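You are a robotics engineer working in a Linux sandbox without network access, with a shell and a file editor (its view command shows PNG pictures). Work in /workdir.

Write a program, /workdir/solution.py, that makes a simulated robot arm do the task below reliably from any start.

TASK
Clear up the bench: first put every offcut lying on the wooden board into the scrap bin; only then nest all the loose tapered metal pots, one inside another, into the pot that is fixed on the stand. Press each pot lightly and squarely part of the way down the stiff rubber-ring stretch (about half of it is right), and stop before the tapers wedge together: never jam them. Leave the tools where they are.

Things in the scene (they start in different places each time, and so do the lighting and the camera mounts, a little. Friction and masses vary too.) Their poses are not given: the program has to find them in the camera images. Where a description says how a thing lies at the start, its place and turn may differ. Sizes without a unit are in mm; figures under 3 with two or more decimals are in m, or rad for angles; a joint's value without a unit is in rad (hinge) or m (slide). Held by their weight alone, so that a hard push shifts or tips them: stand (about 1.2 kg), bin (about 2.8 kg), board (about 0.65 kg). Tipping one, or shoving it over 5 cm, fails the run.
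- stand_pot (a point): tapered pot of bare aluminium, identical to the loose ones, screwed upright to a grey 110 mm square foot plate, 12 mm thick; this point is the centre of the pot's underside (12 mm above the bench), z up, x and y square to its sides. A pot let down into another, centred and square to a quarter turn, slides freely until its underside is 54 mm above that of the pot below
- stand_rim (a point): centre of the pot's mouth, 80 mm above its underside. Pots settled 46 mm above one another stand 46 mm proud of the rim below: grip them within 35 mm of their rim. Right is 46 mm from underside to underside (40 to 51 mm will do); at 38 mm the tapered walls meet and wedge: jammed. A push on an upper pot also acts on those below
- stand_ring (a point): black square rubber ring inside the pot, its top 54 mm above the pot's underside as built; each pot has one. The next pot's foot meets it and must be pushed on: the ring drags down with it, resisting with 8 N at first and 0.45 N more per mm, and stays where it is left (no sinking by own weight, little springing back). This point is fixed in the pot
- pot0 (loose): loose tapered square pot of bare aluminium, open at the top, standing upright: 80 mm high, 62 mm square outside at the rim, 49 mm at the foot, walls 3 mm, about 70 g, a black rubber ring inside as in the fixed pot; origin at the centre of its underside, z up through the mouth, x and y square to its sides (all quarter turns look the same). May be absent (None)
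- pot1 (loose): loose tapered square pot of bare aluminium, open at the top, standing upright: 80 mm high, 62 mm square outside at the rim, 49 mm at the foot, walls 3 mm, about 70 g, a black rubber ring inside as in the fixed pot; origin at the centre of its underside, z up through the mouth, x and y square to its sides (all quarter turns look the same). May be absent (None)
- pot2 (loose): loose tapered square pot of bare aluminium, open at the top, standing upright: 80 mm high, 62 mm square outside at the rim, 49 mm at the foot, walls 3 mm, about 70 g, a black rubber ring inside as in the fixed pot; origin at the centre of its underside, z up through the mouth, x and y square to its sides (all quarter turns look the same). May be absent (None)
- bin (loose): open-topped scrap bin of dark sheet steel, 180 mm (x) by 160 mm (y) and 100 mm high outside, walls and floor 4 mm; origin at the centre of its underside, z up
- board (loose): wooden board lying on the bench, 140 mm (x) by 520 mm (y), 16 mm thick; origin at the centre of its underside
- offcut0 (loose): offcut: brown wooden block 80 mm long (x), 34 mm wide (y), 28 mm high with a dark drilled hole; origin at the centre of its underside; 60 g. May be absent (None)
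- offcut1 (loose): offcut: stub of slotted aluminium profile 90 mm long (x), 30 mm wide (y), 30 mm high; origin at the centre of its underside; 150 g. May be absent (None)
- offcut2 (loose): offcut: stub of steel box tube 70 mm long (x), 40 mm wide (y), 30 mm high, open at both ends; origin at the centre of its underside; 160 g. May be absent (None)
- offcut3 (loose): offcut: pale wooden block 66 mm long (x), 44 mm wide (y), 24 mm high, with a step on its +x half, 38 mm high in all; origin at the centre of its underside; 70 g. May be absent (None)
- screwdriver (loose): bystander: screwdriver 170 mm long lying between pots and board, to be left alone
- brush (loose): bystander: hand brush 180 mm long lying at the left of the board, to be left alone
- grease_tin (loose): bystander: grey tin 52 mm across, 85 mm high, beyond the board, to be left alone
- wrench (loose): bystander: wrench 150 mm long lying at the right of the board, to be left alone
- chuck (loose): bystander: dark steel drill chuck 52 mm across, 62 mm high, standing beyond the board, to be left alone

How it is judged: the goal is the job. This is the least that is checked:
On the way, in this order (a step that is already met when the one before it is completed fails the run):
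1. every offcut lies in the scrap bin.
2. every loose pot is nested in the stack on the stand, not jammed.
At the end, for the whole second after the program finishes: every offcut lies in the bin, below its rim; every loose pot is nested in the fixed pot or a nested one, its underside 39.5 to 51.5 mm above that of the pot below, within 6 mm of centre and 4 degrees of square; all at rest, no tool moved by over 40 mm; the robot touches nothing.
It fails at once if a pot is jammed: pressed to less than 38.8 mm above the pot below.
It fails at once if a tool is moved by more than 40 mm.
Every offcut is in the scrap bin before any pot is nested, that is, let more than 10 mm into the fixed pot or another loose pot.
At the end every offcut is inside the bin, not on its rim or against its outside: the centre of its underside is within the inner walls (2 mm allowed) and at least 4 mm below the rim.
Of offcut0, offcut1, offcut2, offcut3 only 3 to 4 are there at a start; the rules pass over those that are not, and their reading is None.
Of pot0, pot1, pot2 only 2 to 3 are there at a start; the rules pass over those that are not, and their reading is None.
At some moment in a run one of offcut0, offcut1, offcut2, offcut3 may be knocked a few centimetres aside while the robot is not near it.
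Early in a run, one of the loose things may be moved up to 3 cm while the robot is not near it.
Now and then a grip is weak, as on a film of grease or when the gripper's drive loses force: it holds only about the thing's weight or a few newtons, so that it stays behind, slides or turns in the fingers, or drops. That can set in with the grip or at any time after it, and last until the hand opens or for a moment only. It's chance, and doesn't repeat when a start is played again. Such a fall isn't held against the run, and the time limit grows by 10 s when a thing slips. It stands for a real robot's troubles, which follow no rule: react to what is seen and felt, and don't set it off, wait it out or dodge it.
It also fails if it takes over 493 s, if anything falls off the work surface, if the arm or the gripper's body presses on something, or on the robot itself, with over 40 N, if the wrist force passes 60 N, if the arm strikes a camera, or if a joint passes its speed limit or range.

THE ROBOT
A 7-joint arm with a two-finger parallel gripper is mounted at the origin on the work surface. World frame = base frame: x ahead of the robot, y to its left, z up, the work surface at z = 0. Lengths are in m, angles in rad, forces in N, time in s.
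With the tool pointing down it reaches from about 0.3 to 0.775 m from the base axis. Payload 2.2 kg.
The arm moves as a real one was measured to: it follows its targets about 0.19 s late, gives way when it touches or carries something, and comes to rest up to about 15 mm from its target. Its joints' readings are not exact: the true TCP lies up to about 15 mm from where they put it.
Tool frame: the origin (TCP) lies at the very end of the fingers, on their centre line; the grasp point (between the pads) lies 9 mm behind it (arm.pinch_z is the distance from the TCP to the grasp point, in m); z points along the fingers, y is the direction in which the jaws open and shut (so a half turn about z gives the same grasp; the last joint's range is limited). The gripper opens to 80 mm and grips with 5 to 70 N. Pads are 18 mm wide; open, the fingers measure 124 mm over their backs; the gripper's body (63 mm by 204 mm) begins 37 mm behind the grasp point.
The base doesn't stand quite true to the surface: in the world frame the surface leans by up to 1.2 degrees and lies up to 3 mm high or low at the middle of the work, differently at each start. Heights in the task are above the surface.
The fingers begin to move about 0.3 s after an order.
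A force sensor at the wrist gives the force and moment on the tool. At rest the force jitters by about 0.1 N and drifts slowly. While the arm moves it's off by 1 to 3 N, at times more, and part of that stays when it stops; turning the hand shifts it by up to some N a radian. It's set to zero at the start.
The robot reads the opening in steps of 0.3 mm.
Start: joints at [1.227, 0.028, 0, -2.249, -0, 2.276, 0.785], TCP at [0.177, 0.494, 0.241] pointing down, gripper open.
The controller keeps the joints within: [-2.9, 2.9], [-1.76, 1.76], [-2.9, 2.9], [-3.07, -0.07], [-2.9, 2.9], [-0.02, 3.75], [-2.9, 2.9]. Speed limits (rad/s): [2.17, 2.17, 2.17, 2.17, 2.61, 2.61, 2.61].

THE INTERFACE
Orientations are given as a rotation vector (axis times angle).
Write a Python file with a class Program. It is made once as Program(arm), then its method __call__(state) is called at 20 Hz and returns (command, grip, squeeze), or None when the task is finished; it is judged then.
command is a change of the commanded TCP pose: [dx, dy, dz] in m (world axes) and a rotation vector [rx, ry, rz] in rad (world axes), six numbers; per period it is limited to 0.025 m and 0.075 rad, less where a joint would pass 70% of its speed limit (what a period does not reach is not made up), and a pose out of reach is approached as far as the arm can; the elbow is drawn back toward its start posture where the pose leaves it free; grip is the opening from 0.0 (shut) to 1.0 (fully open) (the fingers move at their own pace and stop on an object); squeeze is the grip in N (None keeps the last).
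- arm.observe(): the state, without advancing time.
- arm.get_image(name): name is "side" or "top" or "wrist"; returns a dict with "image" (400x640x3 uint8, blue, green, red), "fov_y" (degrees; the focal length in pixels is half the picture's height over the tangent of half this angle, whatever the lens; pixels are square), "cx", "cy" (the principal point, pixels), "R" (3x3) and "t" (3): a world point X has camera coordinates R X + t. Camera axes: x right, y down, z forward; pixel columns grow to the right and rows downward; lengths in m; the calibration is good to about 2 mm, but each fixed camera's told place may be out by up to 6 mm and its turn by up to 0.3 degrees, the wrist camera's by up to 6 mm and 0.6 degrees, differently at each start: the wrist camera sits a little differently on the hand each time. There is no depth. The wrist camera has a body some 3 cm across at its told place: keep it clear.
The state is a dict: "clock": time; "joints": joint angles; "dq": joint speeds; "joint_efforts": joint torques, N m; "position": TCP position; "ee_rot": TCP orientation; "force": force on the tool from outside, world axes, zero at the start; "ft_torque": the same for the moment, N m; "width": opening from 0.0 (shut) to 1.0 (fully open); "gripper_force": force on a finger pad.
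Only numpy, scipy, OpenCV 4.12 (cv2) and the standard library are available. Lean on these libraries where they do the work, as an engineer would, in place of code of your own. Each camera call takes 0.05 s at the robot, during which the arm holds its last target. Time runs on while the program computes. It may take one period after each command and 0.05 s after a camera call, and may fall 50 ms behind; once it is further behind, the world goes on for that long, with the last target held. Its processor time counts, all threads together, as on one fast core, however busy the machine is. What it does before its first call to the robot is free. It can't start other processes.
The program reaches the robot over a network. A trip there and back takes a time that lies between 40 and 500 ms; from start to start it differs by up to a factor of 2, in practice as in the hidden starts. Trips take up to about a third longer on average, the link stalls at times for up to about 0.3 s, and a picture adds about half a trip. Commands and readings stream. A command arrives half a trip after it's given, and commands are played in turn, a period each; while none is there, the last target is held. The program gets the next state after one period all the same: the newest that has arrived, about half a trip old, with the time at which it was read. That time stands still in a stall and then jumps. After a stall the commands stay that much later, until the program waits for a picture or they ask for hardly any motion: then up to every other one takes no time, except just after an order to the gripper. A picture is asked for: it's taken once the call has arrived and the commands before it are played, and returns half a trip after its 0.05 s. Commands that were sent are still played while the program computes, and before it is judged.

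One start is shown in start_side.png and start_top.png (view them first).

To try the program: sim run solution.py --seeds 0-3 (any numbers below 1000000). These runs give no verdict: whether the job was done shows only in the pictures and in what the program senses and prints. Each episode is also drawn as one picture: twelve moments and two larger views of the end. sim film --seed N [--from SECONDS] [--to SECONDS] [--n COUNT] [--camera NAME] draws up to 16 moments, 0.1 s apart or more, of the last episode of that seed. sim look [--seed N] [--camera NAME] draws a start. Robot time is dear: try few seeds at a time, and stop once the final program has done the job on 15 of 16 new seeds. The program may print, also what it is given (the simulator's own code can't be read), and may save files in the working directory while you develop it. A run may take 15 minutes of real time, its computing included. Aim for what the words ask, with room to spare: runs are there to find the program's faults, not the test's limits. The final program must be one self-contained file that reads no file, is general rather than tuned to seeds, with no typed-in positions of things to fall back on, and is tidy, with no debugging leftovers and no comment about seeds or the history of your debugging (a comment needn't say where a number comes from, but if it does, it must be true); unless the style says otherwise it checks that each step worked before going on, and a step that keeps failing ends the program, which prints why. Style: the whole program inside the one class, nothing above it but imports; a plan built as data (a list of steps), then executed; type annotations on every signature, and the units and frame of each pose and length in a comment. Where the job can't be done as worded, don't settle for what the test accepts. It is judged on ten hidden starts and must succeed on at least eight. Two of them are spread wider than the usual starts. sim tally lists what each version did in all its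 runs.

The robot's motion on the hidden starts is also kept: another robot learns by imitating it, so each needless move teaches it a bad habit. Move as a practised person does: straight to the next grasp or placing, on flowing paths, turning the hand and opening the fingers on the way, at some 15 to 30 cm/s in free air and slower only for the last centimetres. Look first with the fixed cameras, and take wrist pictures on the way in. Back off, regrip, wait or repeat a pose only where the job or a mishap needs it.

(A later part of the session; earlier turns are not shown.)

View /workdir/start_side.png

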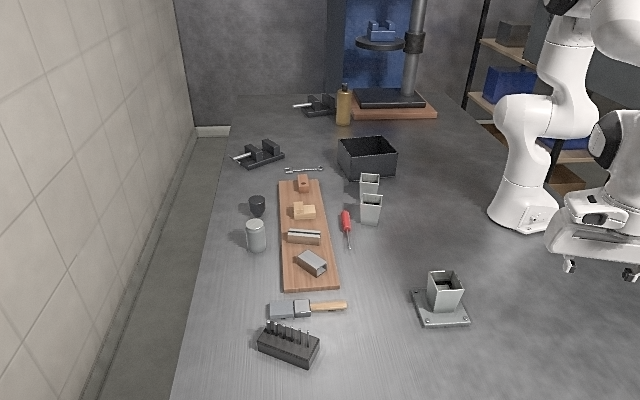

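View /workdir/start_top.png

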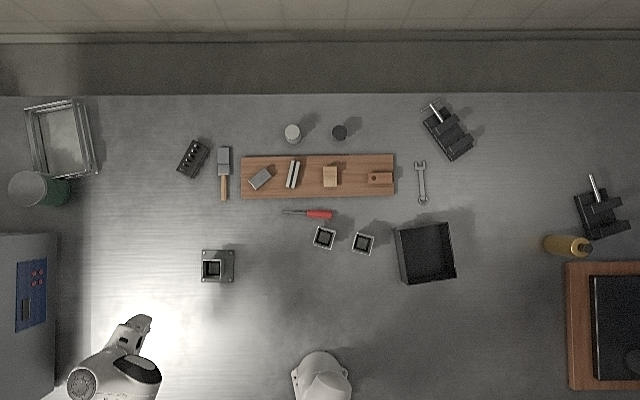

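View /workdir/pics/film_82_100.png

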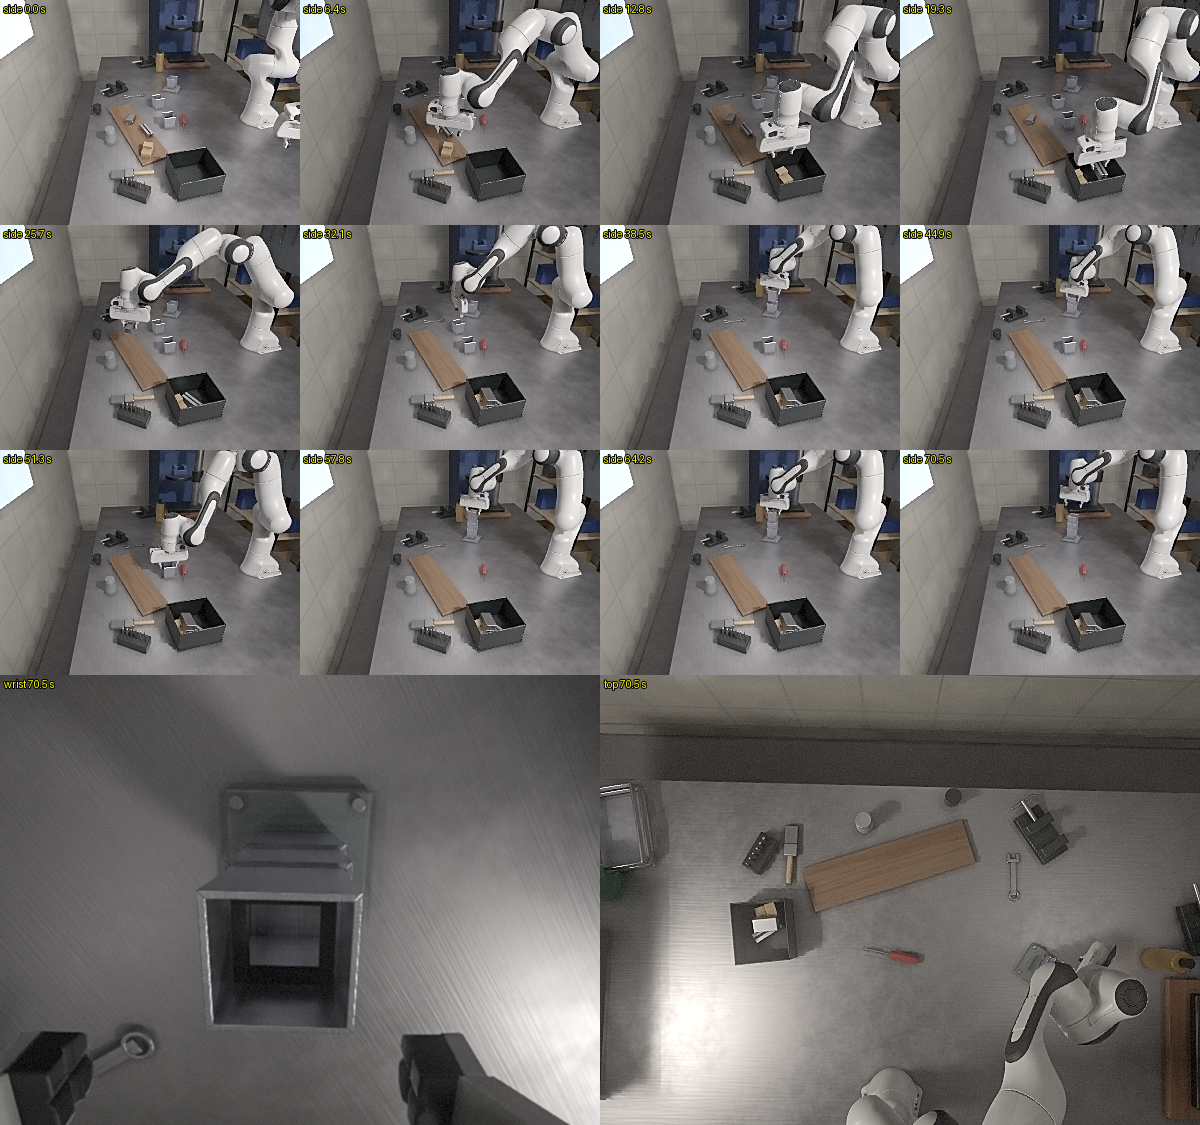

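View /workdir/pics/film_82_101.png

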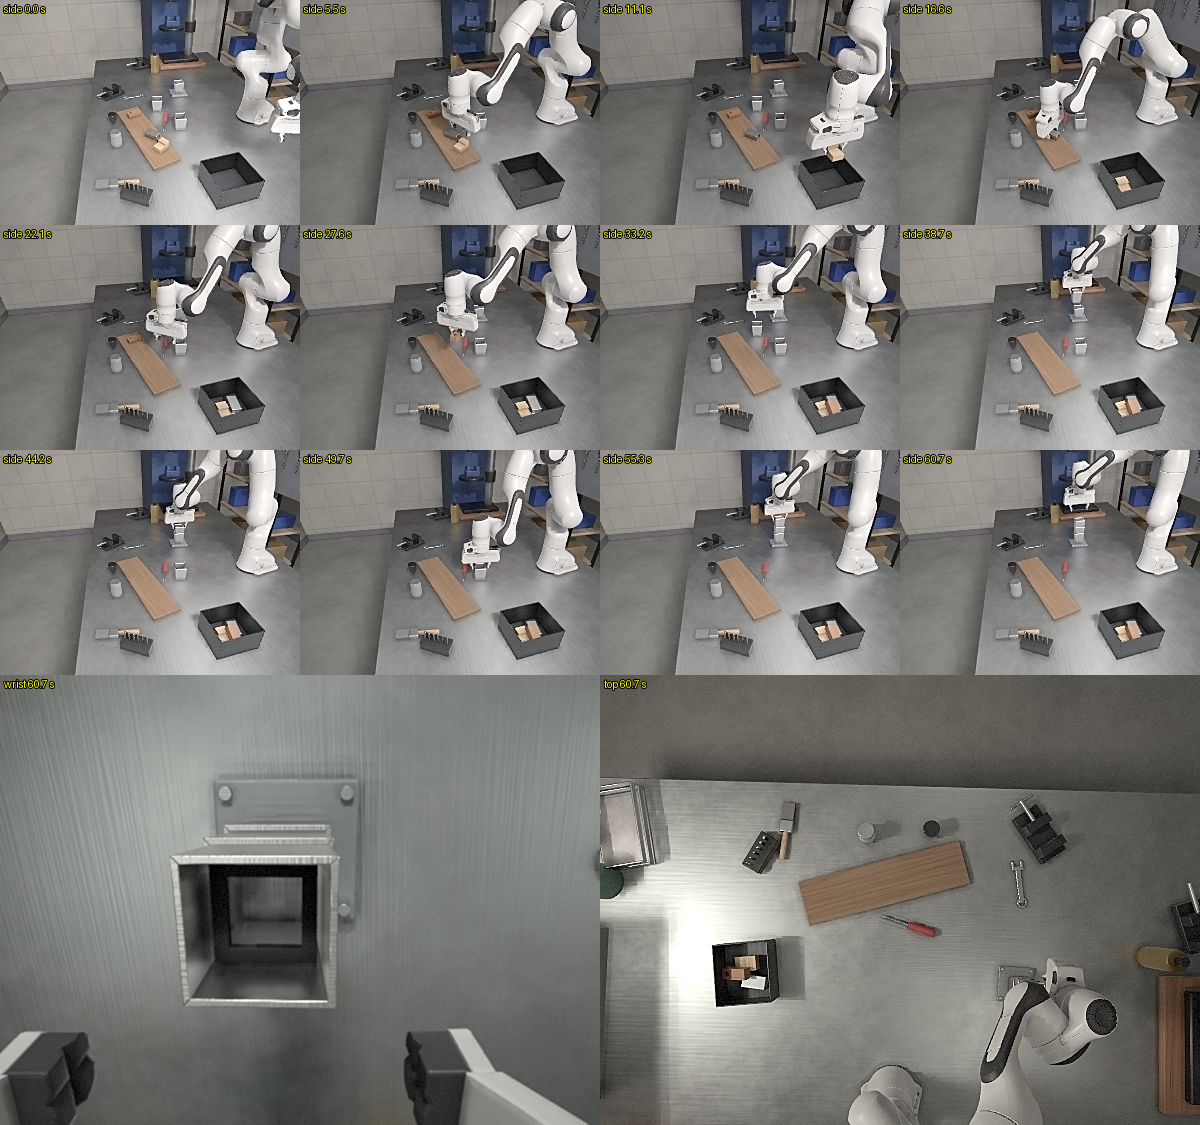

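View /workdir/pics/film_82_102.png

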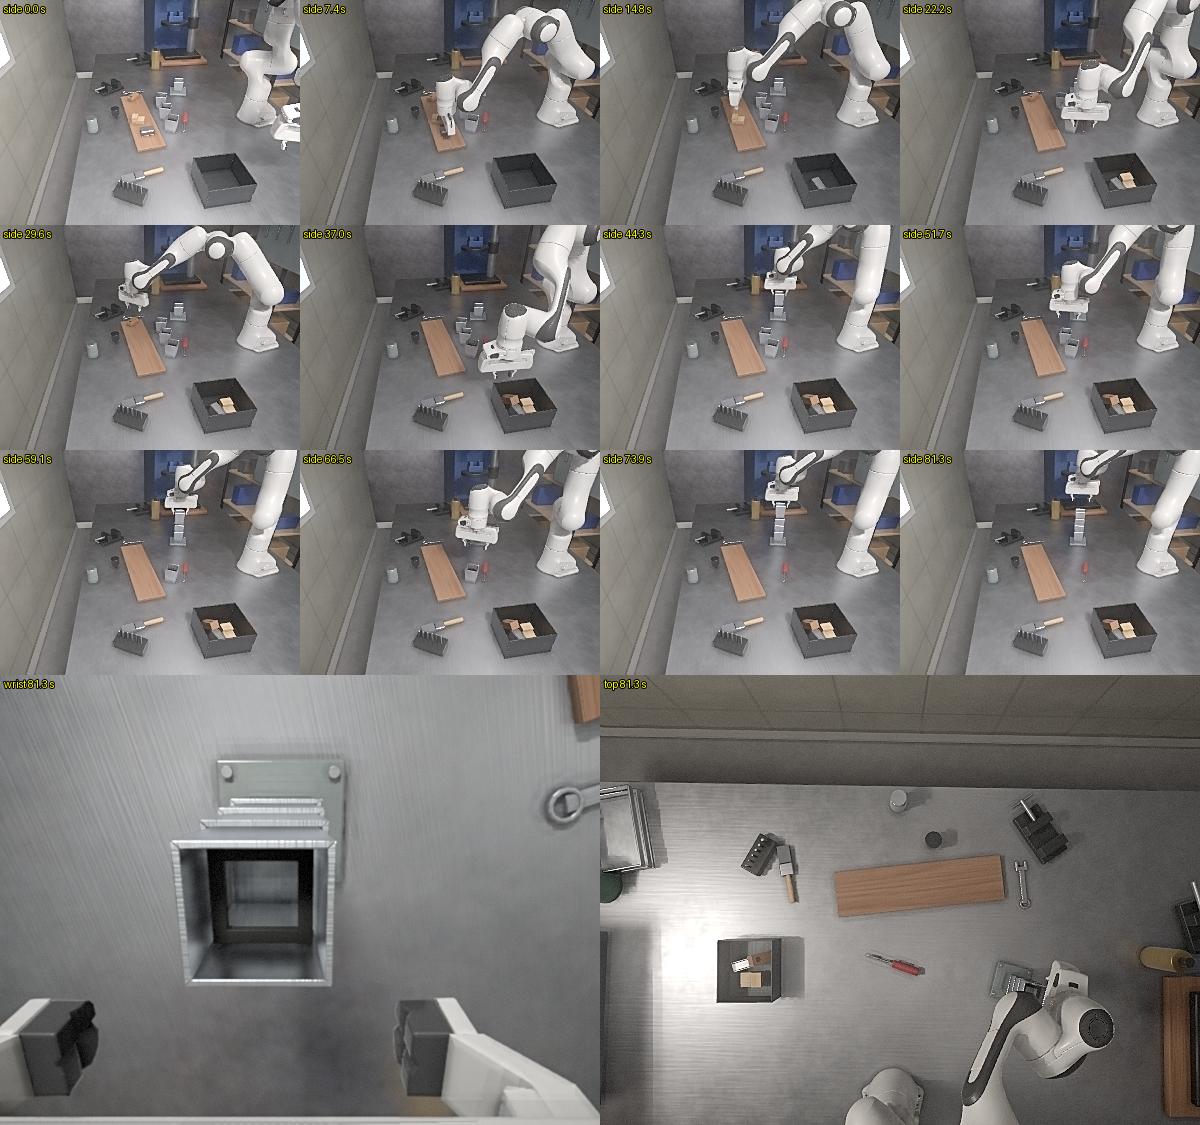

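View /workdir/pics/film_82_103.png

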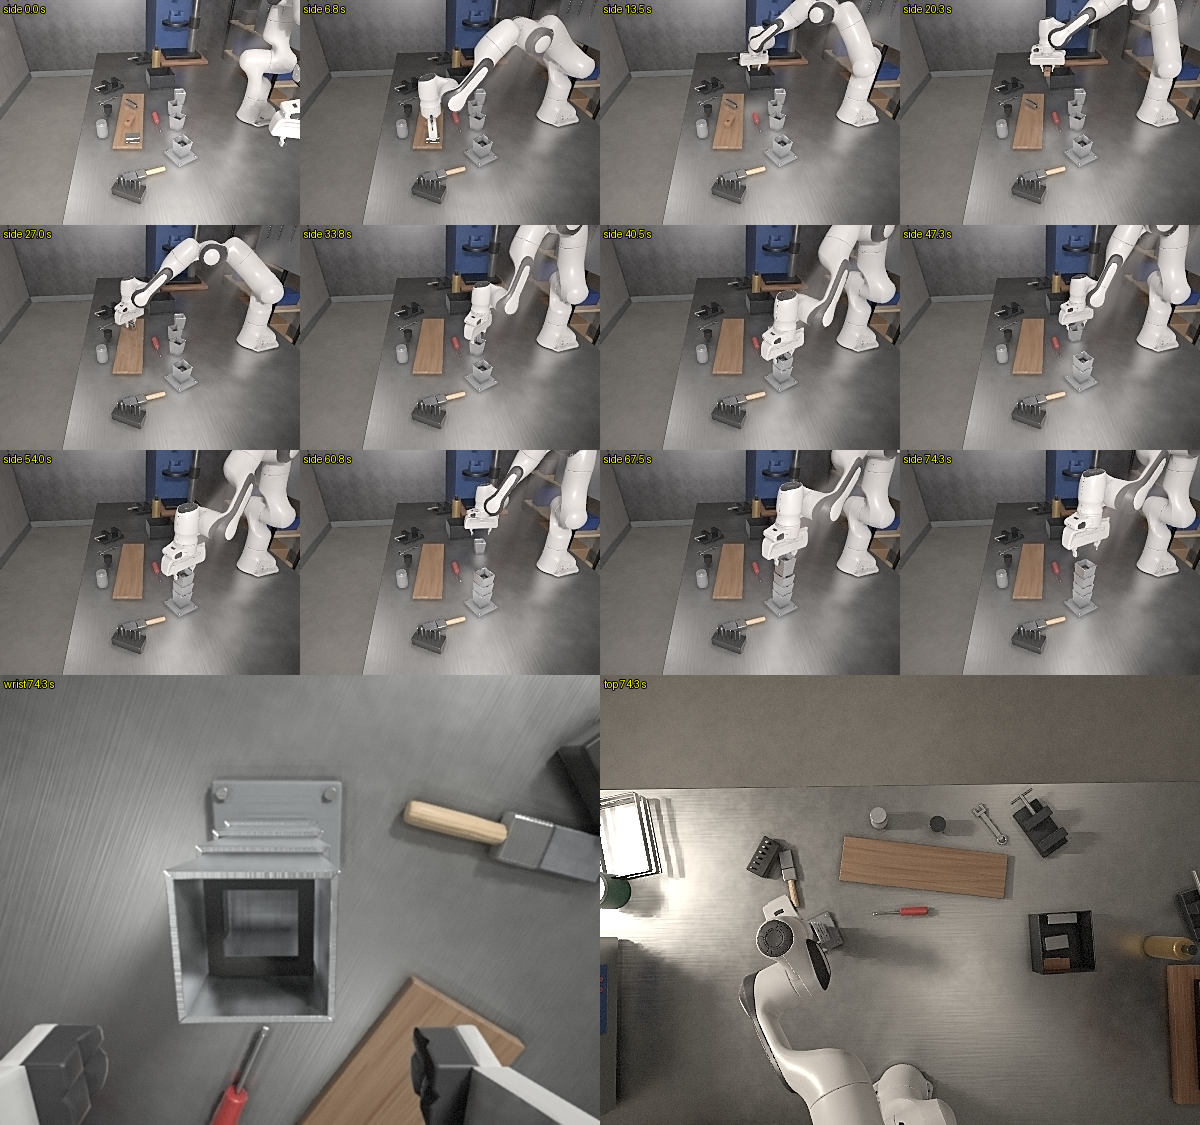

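```bash
cd /workdir; sim run solution.py --seeds 104-107
```

```text
seed 104: ran (82.77 s, 1.44 s of it while the program computed)
  peaks (forces smoothed over 0.04 s; joint_speed as a share of its limit): {'wrist_N': 12.65, 'joint_speed': 0.46}
  printed:
    Found 3 loose pots and the drilled block, profile, tube, stepped block.
      2.0 s  done: survey the bench
     12.2 s  done: bin the profile
     20.6 s  done: bin the drilled block
     28.7 s  done: bin the tube
     36.2 s  done: bin the stepped block
     36.8 s  done: check that the board is clear
    With pot 3 the stack has grown by 46.0 mm.
     50.7 s  done: nest pot 3
    With pot 2 the stack has grown by 46.1 mm.
     65.0 s  done: nest pot 2
    With pot 1 the stack has grown by 45.8 mm.
     80.3 s  done: nest pot 1
     81.1 s  done: withdraw
seed 105: ran (105.2 s, 2.08 s of it while the program computed)
  peaks (forces smoothed over 0.04 s; joint_speed as a share of its limit): {'wrist_N': 12.82, 'joint_speed': 0.46}
  printed:
    Found 3 loose pots and the drilled block, profile, tube, stepped block.
      1.7 s  done: survey the bench
     10.1 s  done: bin the tube
     17.5 s  done: bin the profile
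     24.8 s  done: bin the drilled block
     33.5 s  done: bin the stepped block
     34.0 s  done: check that the board is clear
    With pot 2 the stack has grown by 45.7 mm.
     47.6 s  done: nest pot 2
     57.1 s  nest pot 3: its foot caught on the way in
     62.5 s  nest pot 3: its foot caught on the way in
     66.9 s  nest pot 3: it sat badly in the fingers
     81.8 s  nest pot 3: it still stands 51.8 mm proud
    With pot 3 the stack has grown by 45.8 mm.
     89.6 s  done: nest pot 3
    With pot 1 the stack has grown by 46.0 mm.
    102.8 s  done: nest pot 1
    103.6 s  done: withdraw
seed 106: ran (81.96 s, 1.62 s of it while the program computed)
  peaks (forces smoothed over 0.04 s; joint_speed as a share of its limit): {'wrist_N': 11.56, 'joint_speed': 0.48}
  printed:
    Found 3 loose pots and the drilled block, profile, tube, stepped block.
      2.2 s  done: survey the bench
     12.2 s  done: bin the drilled block
     20.6 s  done: bin the tube
     27.9 s  done: bin the stepped block
     34.1 s  done: bin the profile
     34.7 s  done: check that the board is clear
    With pot 3 the stack has grown by 46.2 mm.
     48.9 s  done: nest pot 3
    With pot 2 the stack has grown by 46.4 mm.
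     61.8 s  done: nest pot 2
    With pot 1 the stack has grown by 45.9 mm.
     79.5 s  done: nest pot 1
     80.3 s  done: withdraw
seed 107: ran (61.43 s, 1.11 s of it while the program computed)
  peaks (forces smoothed over 0.04 s; joint_speed as a share of its limit): {'wrist_N': 12.51, 'joint_speed': 0.51}
  printed:
    Found 2 loose pots and the profile, stepped block, tube.
      1.7 s  done: survey the bench
     10.4 s  done: bin the profile
     18.7 s  done: bin the stepped block
     27.5 s  done: bin the tube
     28.0 s  done: check that the board is clear
    With pot 1 the stack has grown by 46.1 mm.
     43.5 s  done: nest pot 1
    With pot 2 the stack has grown by 46.1 mm.
     59.0 s  done: nest pot 2
     59.8 s  done: withdraw
seed 104 drawn, picture: /workdir/pics/film_86_104.png
seed 105 drawn, picture: /workdir/pics/film_86_105.png
seed 106 drawn, picture: /workdir/pics/film_86_106.png
seed 107 drawn, picture: /workdir/pics/film_86_107.png
4 run
```

View /workdir/pics/film_86_104.png

View /workdir/pics/film_86_105.png

View /workdir/pics/film_86_106.png

View /workdir/pics/film_86_107.png

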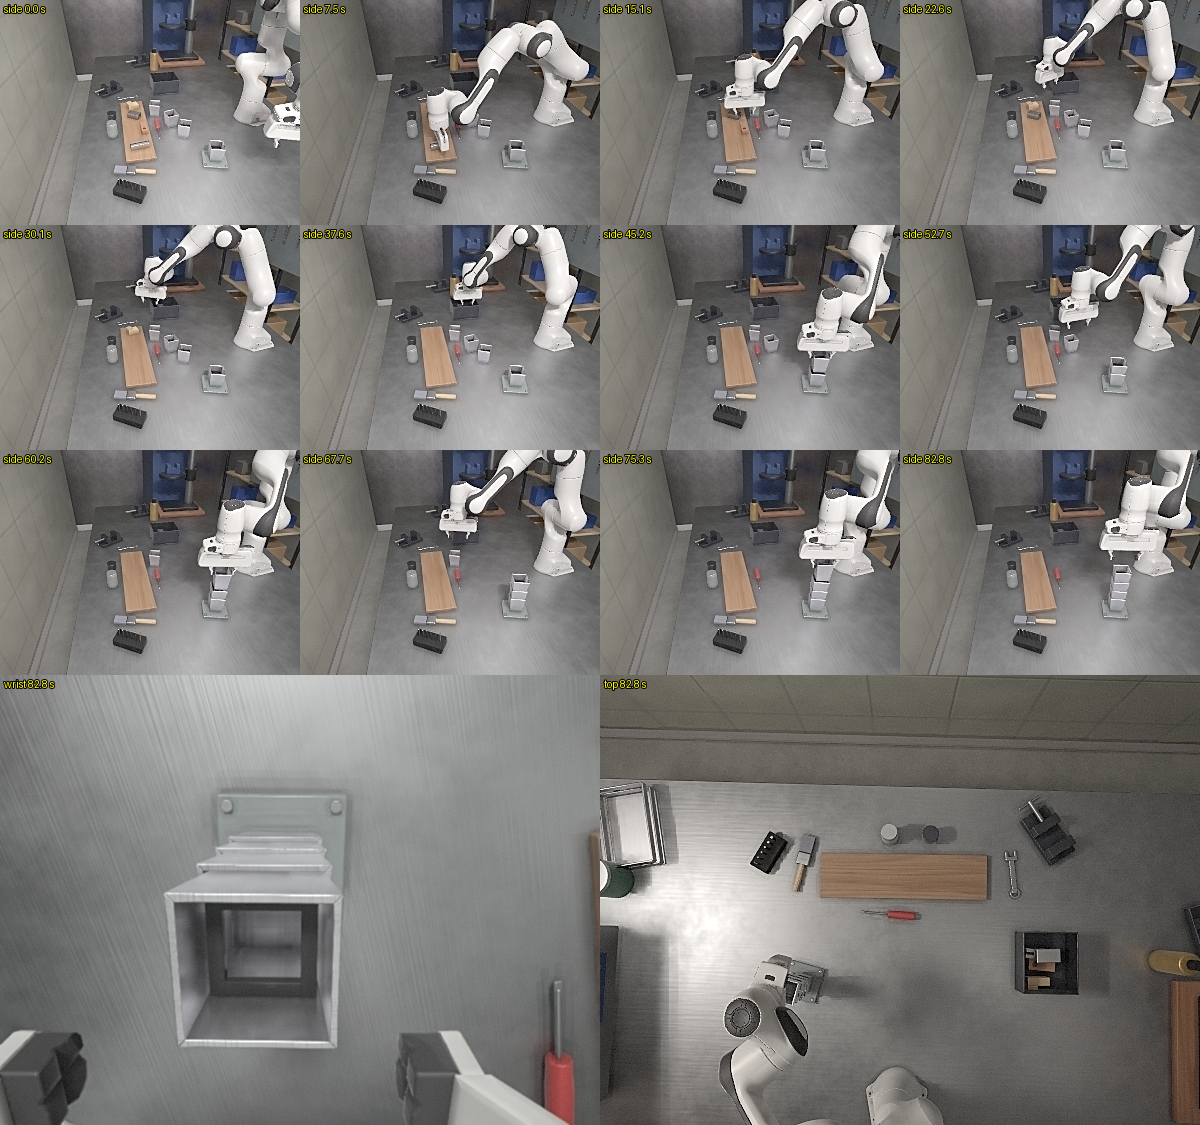

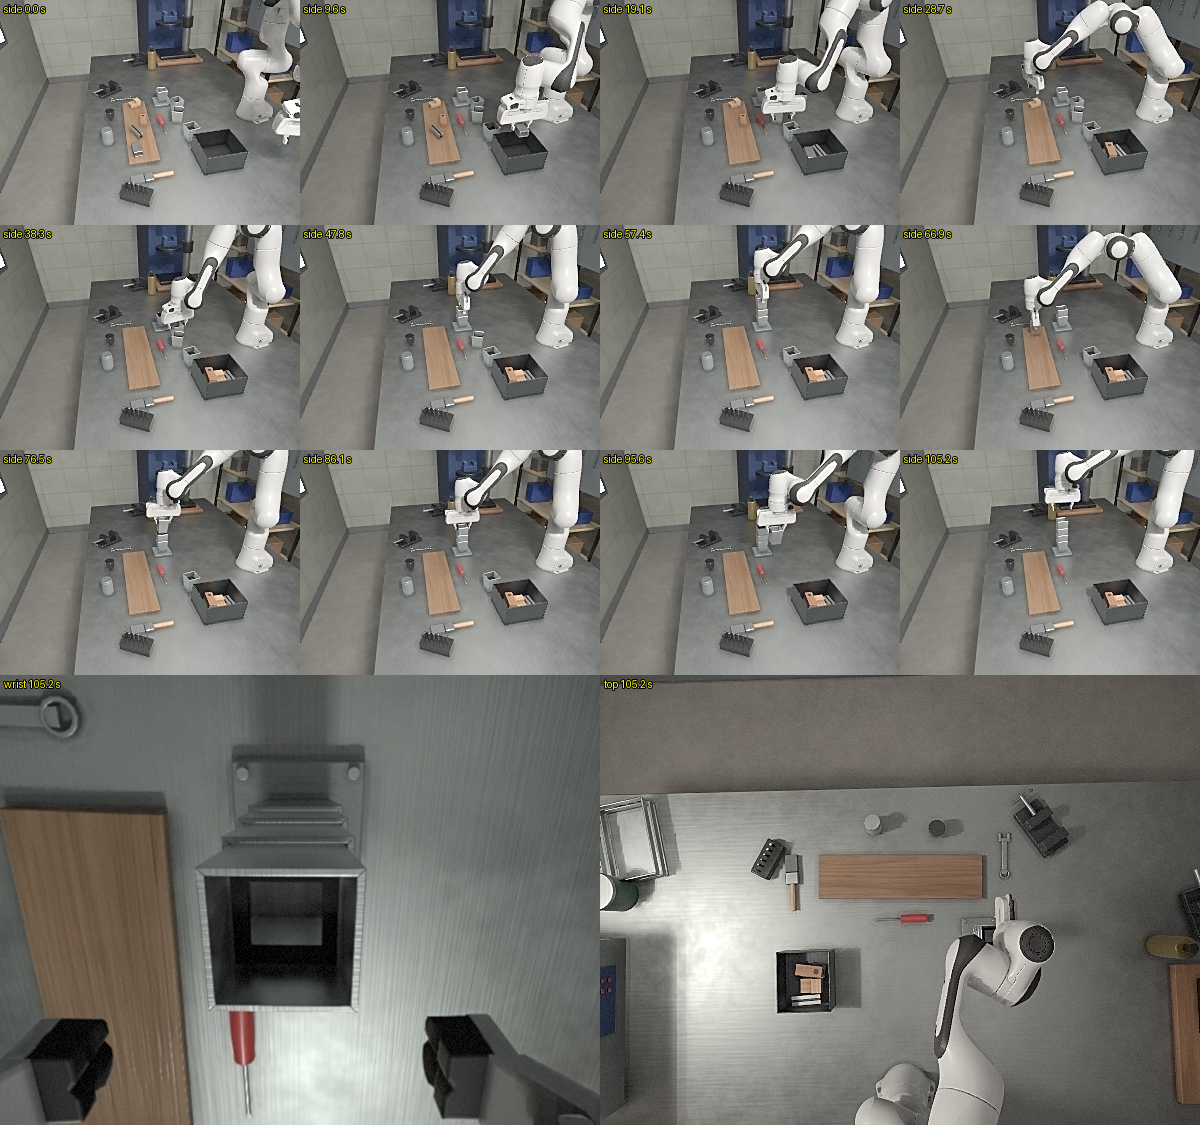

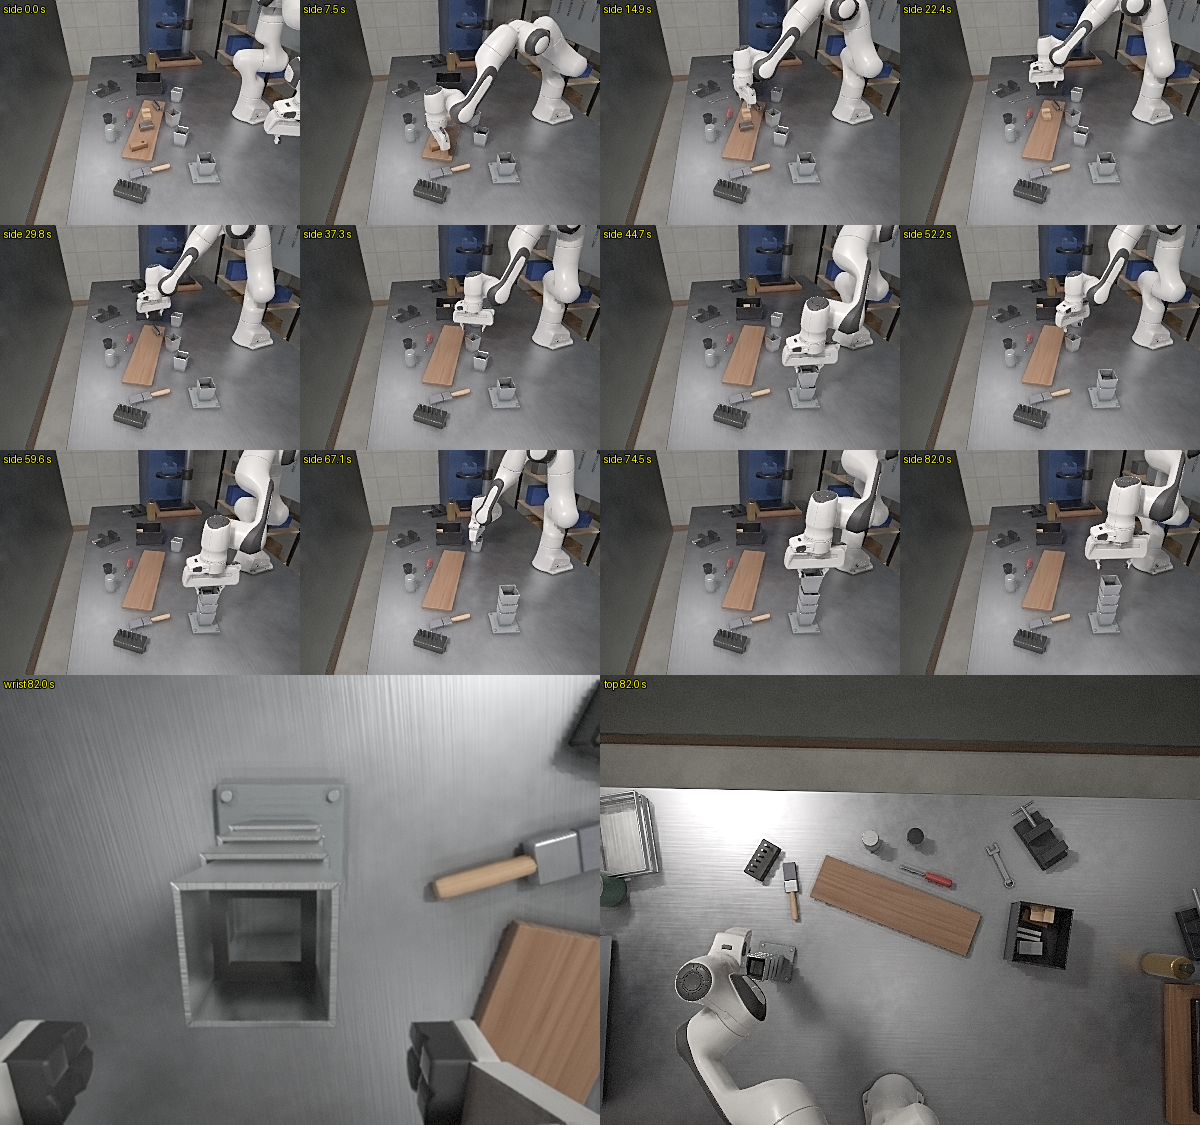

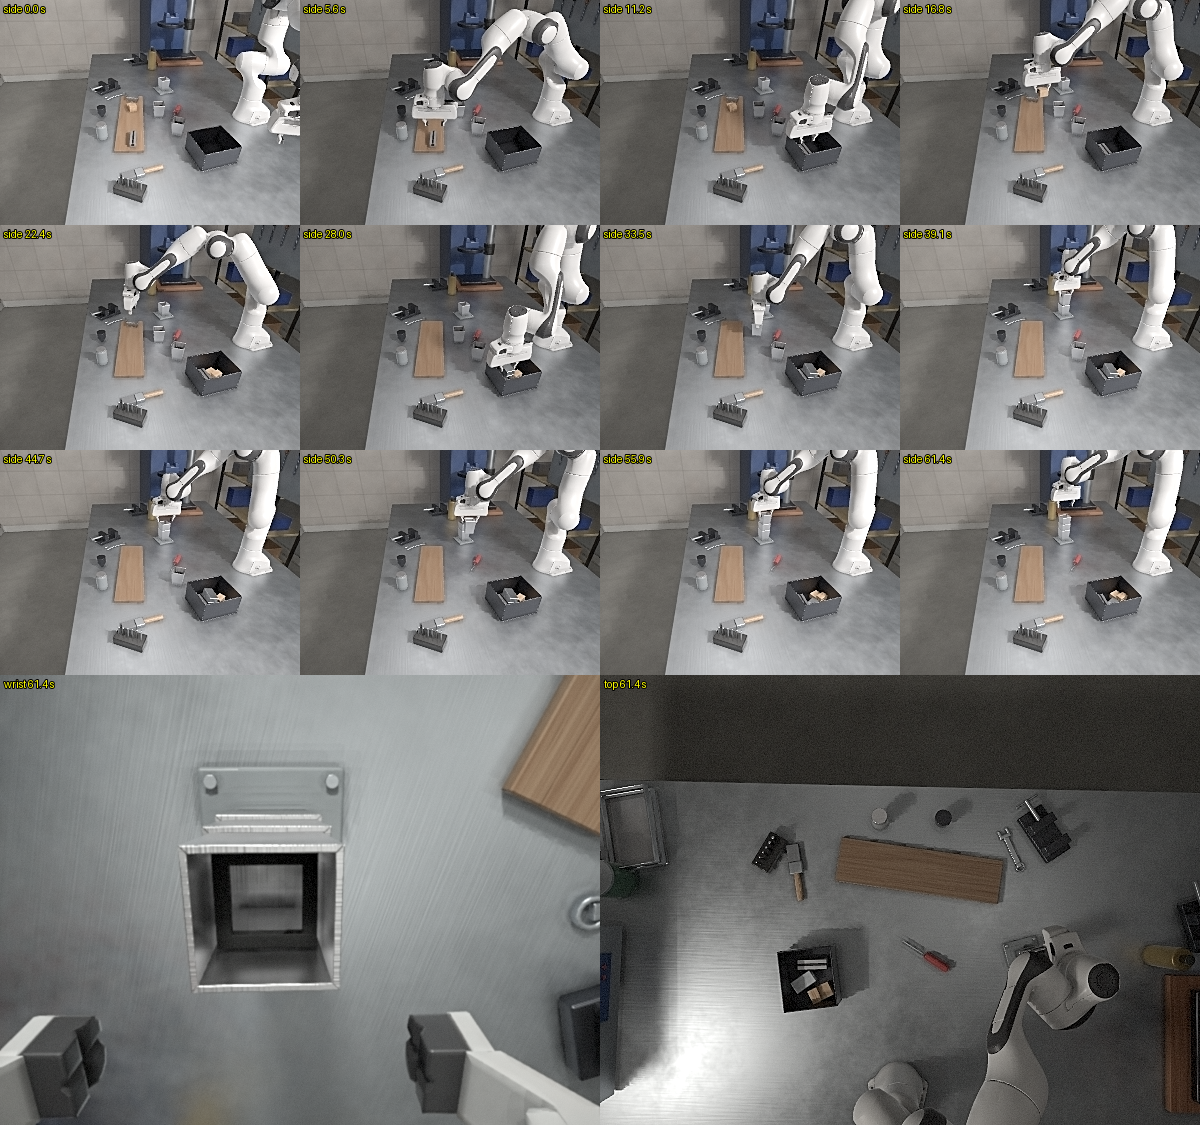

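```bash
cd /workdir; sim run solution.py --seeds 108-111
```

```text
seed 108: ran (68.17 s, 1.98 s of it while the program computed)
  peaks (forces smoothed over 0.04 s; joint_speed as a share of its limit): {'wrist_N': 12.18, 'joint_speed': 0.56}
  printed:
    Found 2 loose pots and the drilled block, profile, tube.
      1.6 s  done: survey the bench
     10.2 s  done: bin the tube
     17.6 s  done: bin the drilled block
     26.4 s  done: bin the profile
     26.9 s  done: check that the board is clear
    With pot 2 the stack has grown by 45.8 mm.
     43.1 s  done: nest pot 2
     48.9 s  nest pot 1: it slipped out of the fingers
    With pot 1 the stack has grown by 46.1 mm.
     65.8 s  done: nest pot 1
     66.6 s  done: withdraw
seed 109: ran (73.19 s, 1.77 s of it while the program computed)
  peaks (forces smoothed over 0.04 s; joint_speed as a share of its limit): {'wrist_N': 13.96, 'joint_speed': 0.46}
  printed:
    Found 2 loose pots and the profile, tube, stepped block.
      2.5 s  done: survey the bench
     12.8 s  done: bin the stepped block
     18.4 s  bin the profile: it slipped out of the fingers
     24.1 s  bin the profile: it slipped out of the fingers
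     31.7 s  done: bin the profile
     38.8 s  done: bin the tube
     39.5 s  done: check that the board is clear
    With pot 2 the stack has grown by 46.7 mm.
     54.7 s  done: nest pot 2
    With pot 1 the stack has grown by 46.0 mm.
     70.6 s  done: nest pot 1
     71.4 s  done: withdraw
seed 110: ran (79.99 s, 2.02 s of it while the program computed)
  peaks (forces smoothed over 0.04 s; joint_speed as a share of its limit): {'wrist_N': 11.49, 'joint_speed': 0.49}
  printed:
    Found 3 loose pots and the drilled block, profile, stepped block, tube.
      2.0 s  done: survey the bench
     11.0 s  done: bin the stepped block
     18.1 s  done: bin the drilled block
     26.2 s  done: bin the profile
     34.6 s  done: bin the tube
     35.1 s  done: check that the board is clear
    With pot 1 the stack has grown by 46.4 mm.
     49.4 s  done: nest pot 1
    With pot 2 the stack has grown by 45.9 mm.
     62.2 s  done: nest pot 2
    With pot 3 the stack has grown by 45.8 mm.
     77.5 s  done: nest pot 3
     78.4 s  done: withdraw
seed 111: ran (124.47 s, 3.01 s of it while the program computed)
  peaks (forces smoothed over 0.04 s; joint_speed as a share of its limit): {'wrist_N': 13.02, 'joint_speed': 0.49}
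  printed:
    Found 3 loose pots and the profile, stepped block, drilled block, tube.
      2.1 s  done: survey the bench
     11.2 s  done: bin the tube
     19.0 s  done: bin the stepped block
     24.8 s  bin the drilled block: it slipped out of the fingers
     29.2 s  bin the drilled block: it slipped out of the fingers
     33.7 s  bin the drilled block: it slipped out of the fingers
     38.6 s  bin the drilled block: it slipped out of the fingers
     43.2 s  bin the drilled block: it slipped out of the fingers
     47.5 s  bin the drilled block: it slipped out of the fingers
     55.7 s  done: bin the drilled block
     65.2 s  done: bin the profile
     65.9 s  done: check that the board is clear
     78.2 s  nest pot 3: its foot caught on the way in
    With pot 3 the stack has grown by 46.4 mm.
     88.4 s  done: nest pot 3
    With pot 1 the stack has grown by 46.1 mm.
    104.4 s  done: nest pot 1
    With pot 2 the stack has grown by 46.4 mm.
    122.0 s  done: nest pot 2
    122.8 s  done: withdraw
seed 108 drawn, picture: /workdir/pics/film_90_108.png
seed 109 drawn, picture: /workdir/pics/film_90_109.png
seed 110 drawn, picture: /workdir/pics/film_90_110.png
seed 111 drawn, picture: /workdir/pics/film_90_111.png
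4 run
```

```bash
cd /workdir; sim film --seed 111 --from 22 --to 31 --n 16 --camera wrist; sim film --seed 109 --from 15.5 --to 26 --n 16 --camera wrist
```

View /workdir/pics/film_90_111.png

```text
picture: /workdir/pics/part_2_111.png
picture: /workdir/pics/part_3_109.png
```

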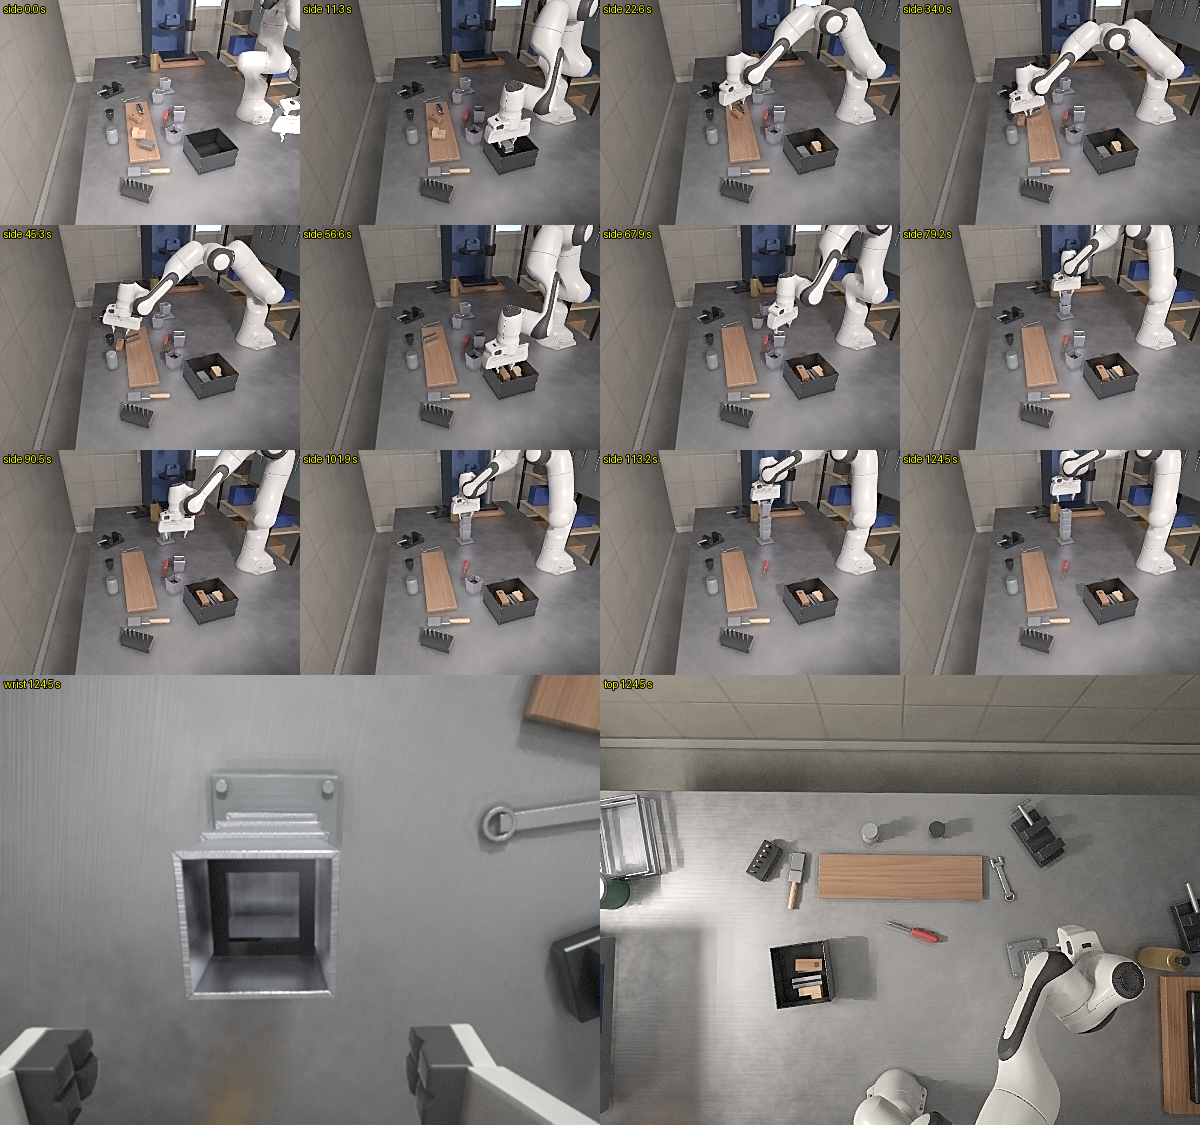

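View /workdir/pics/part_2_111.png

View /workdir/pics/part_3_109.png

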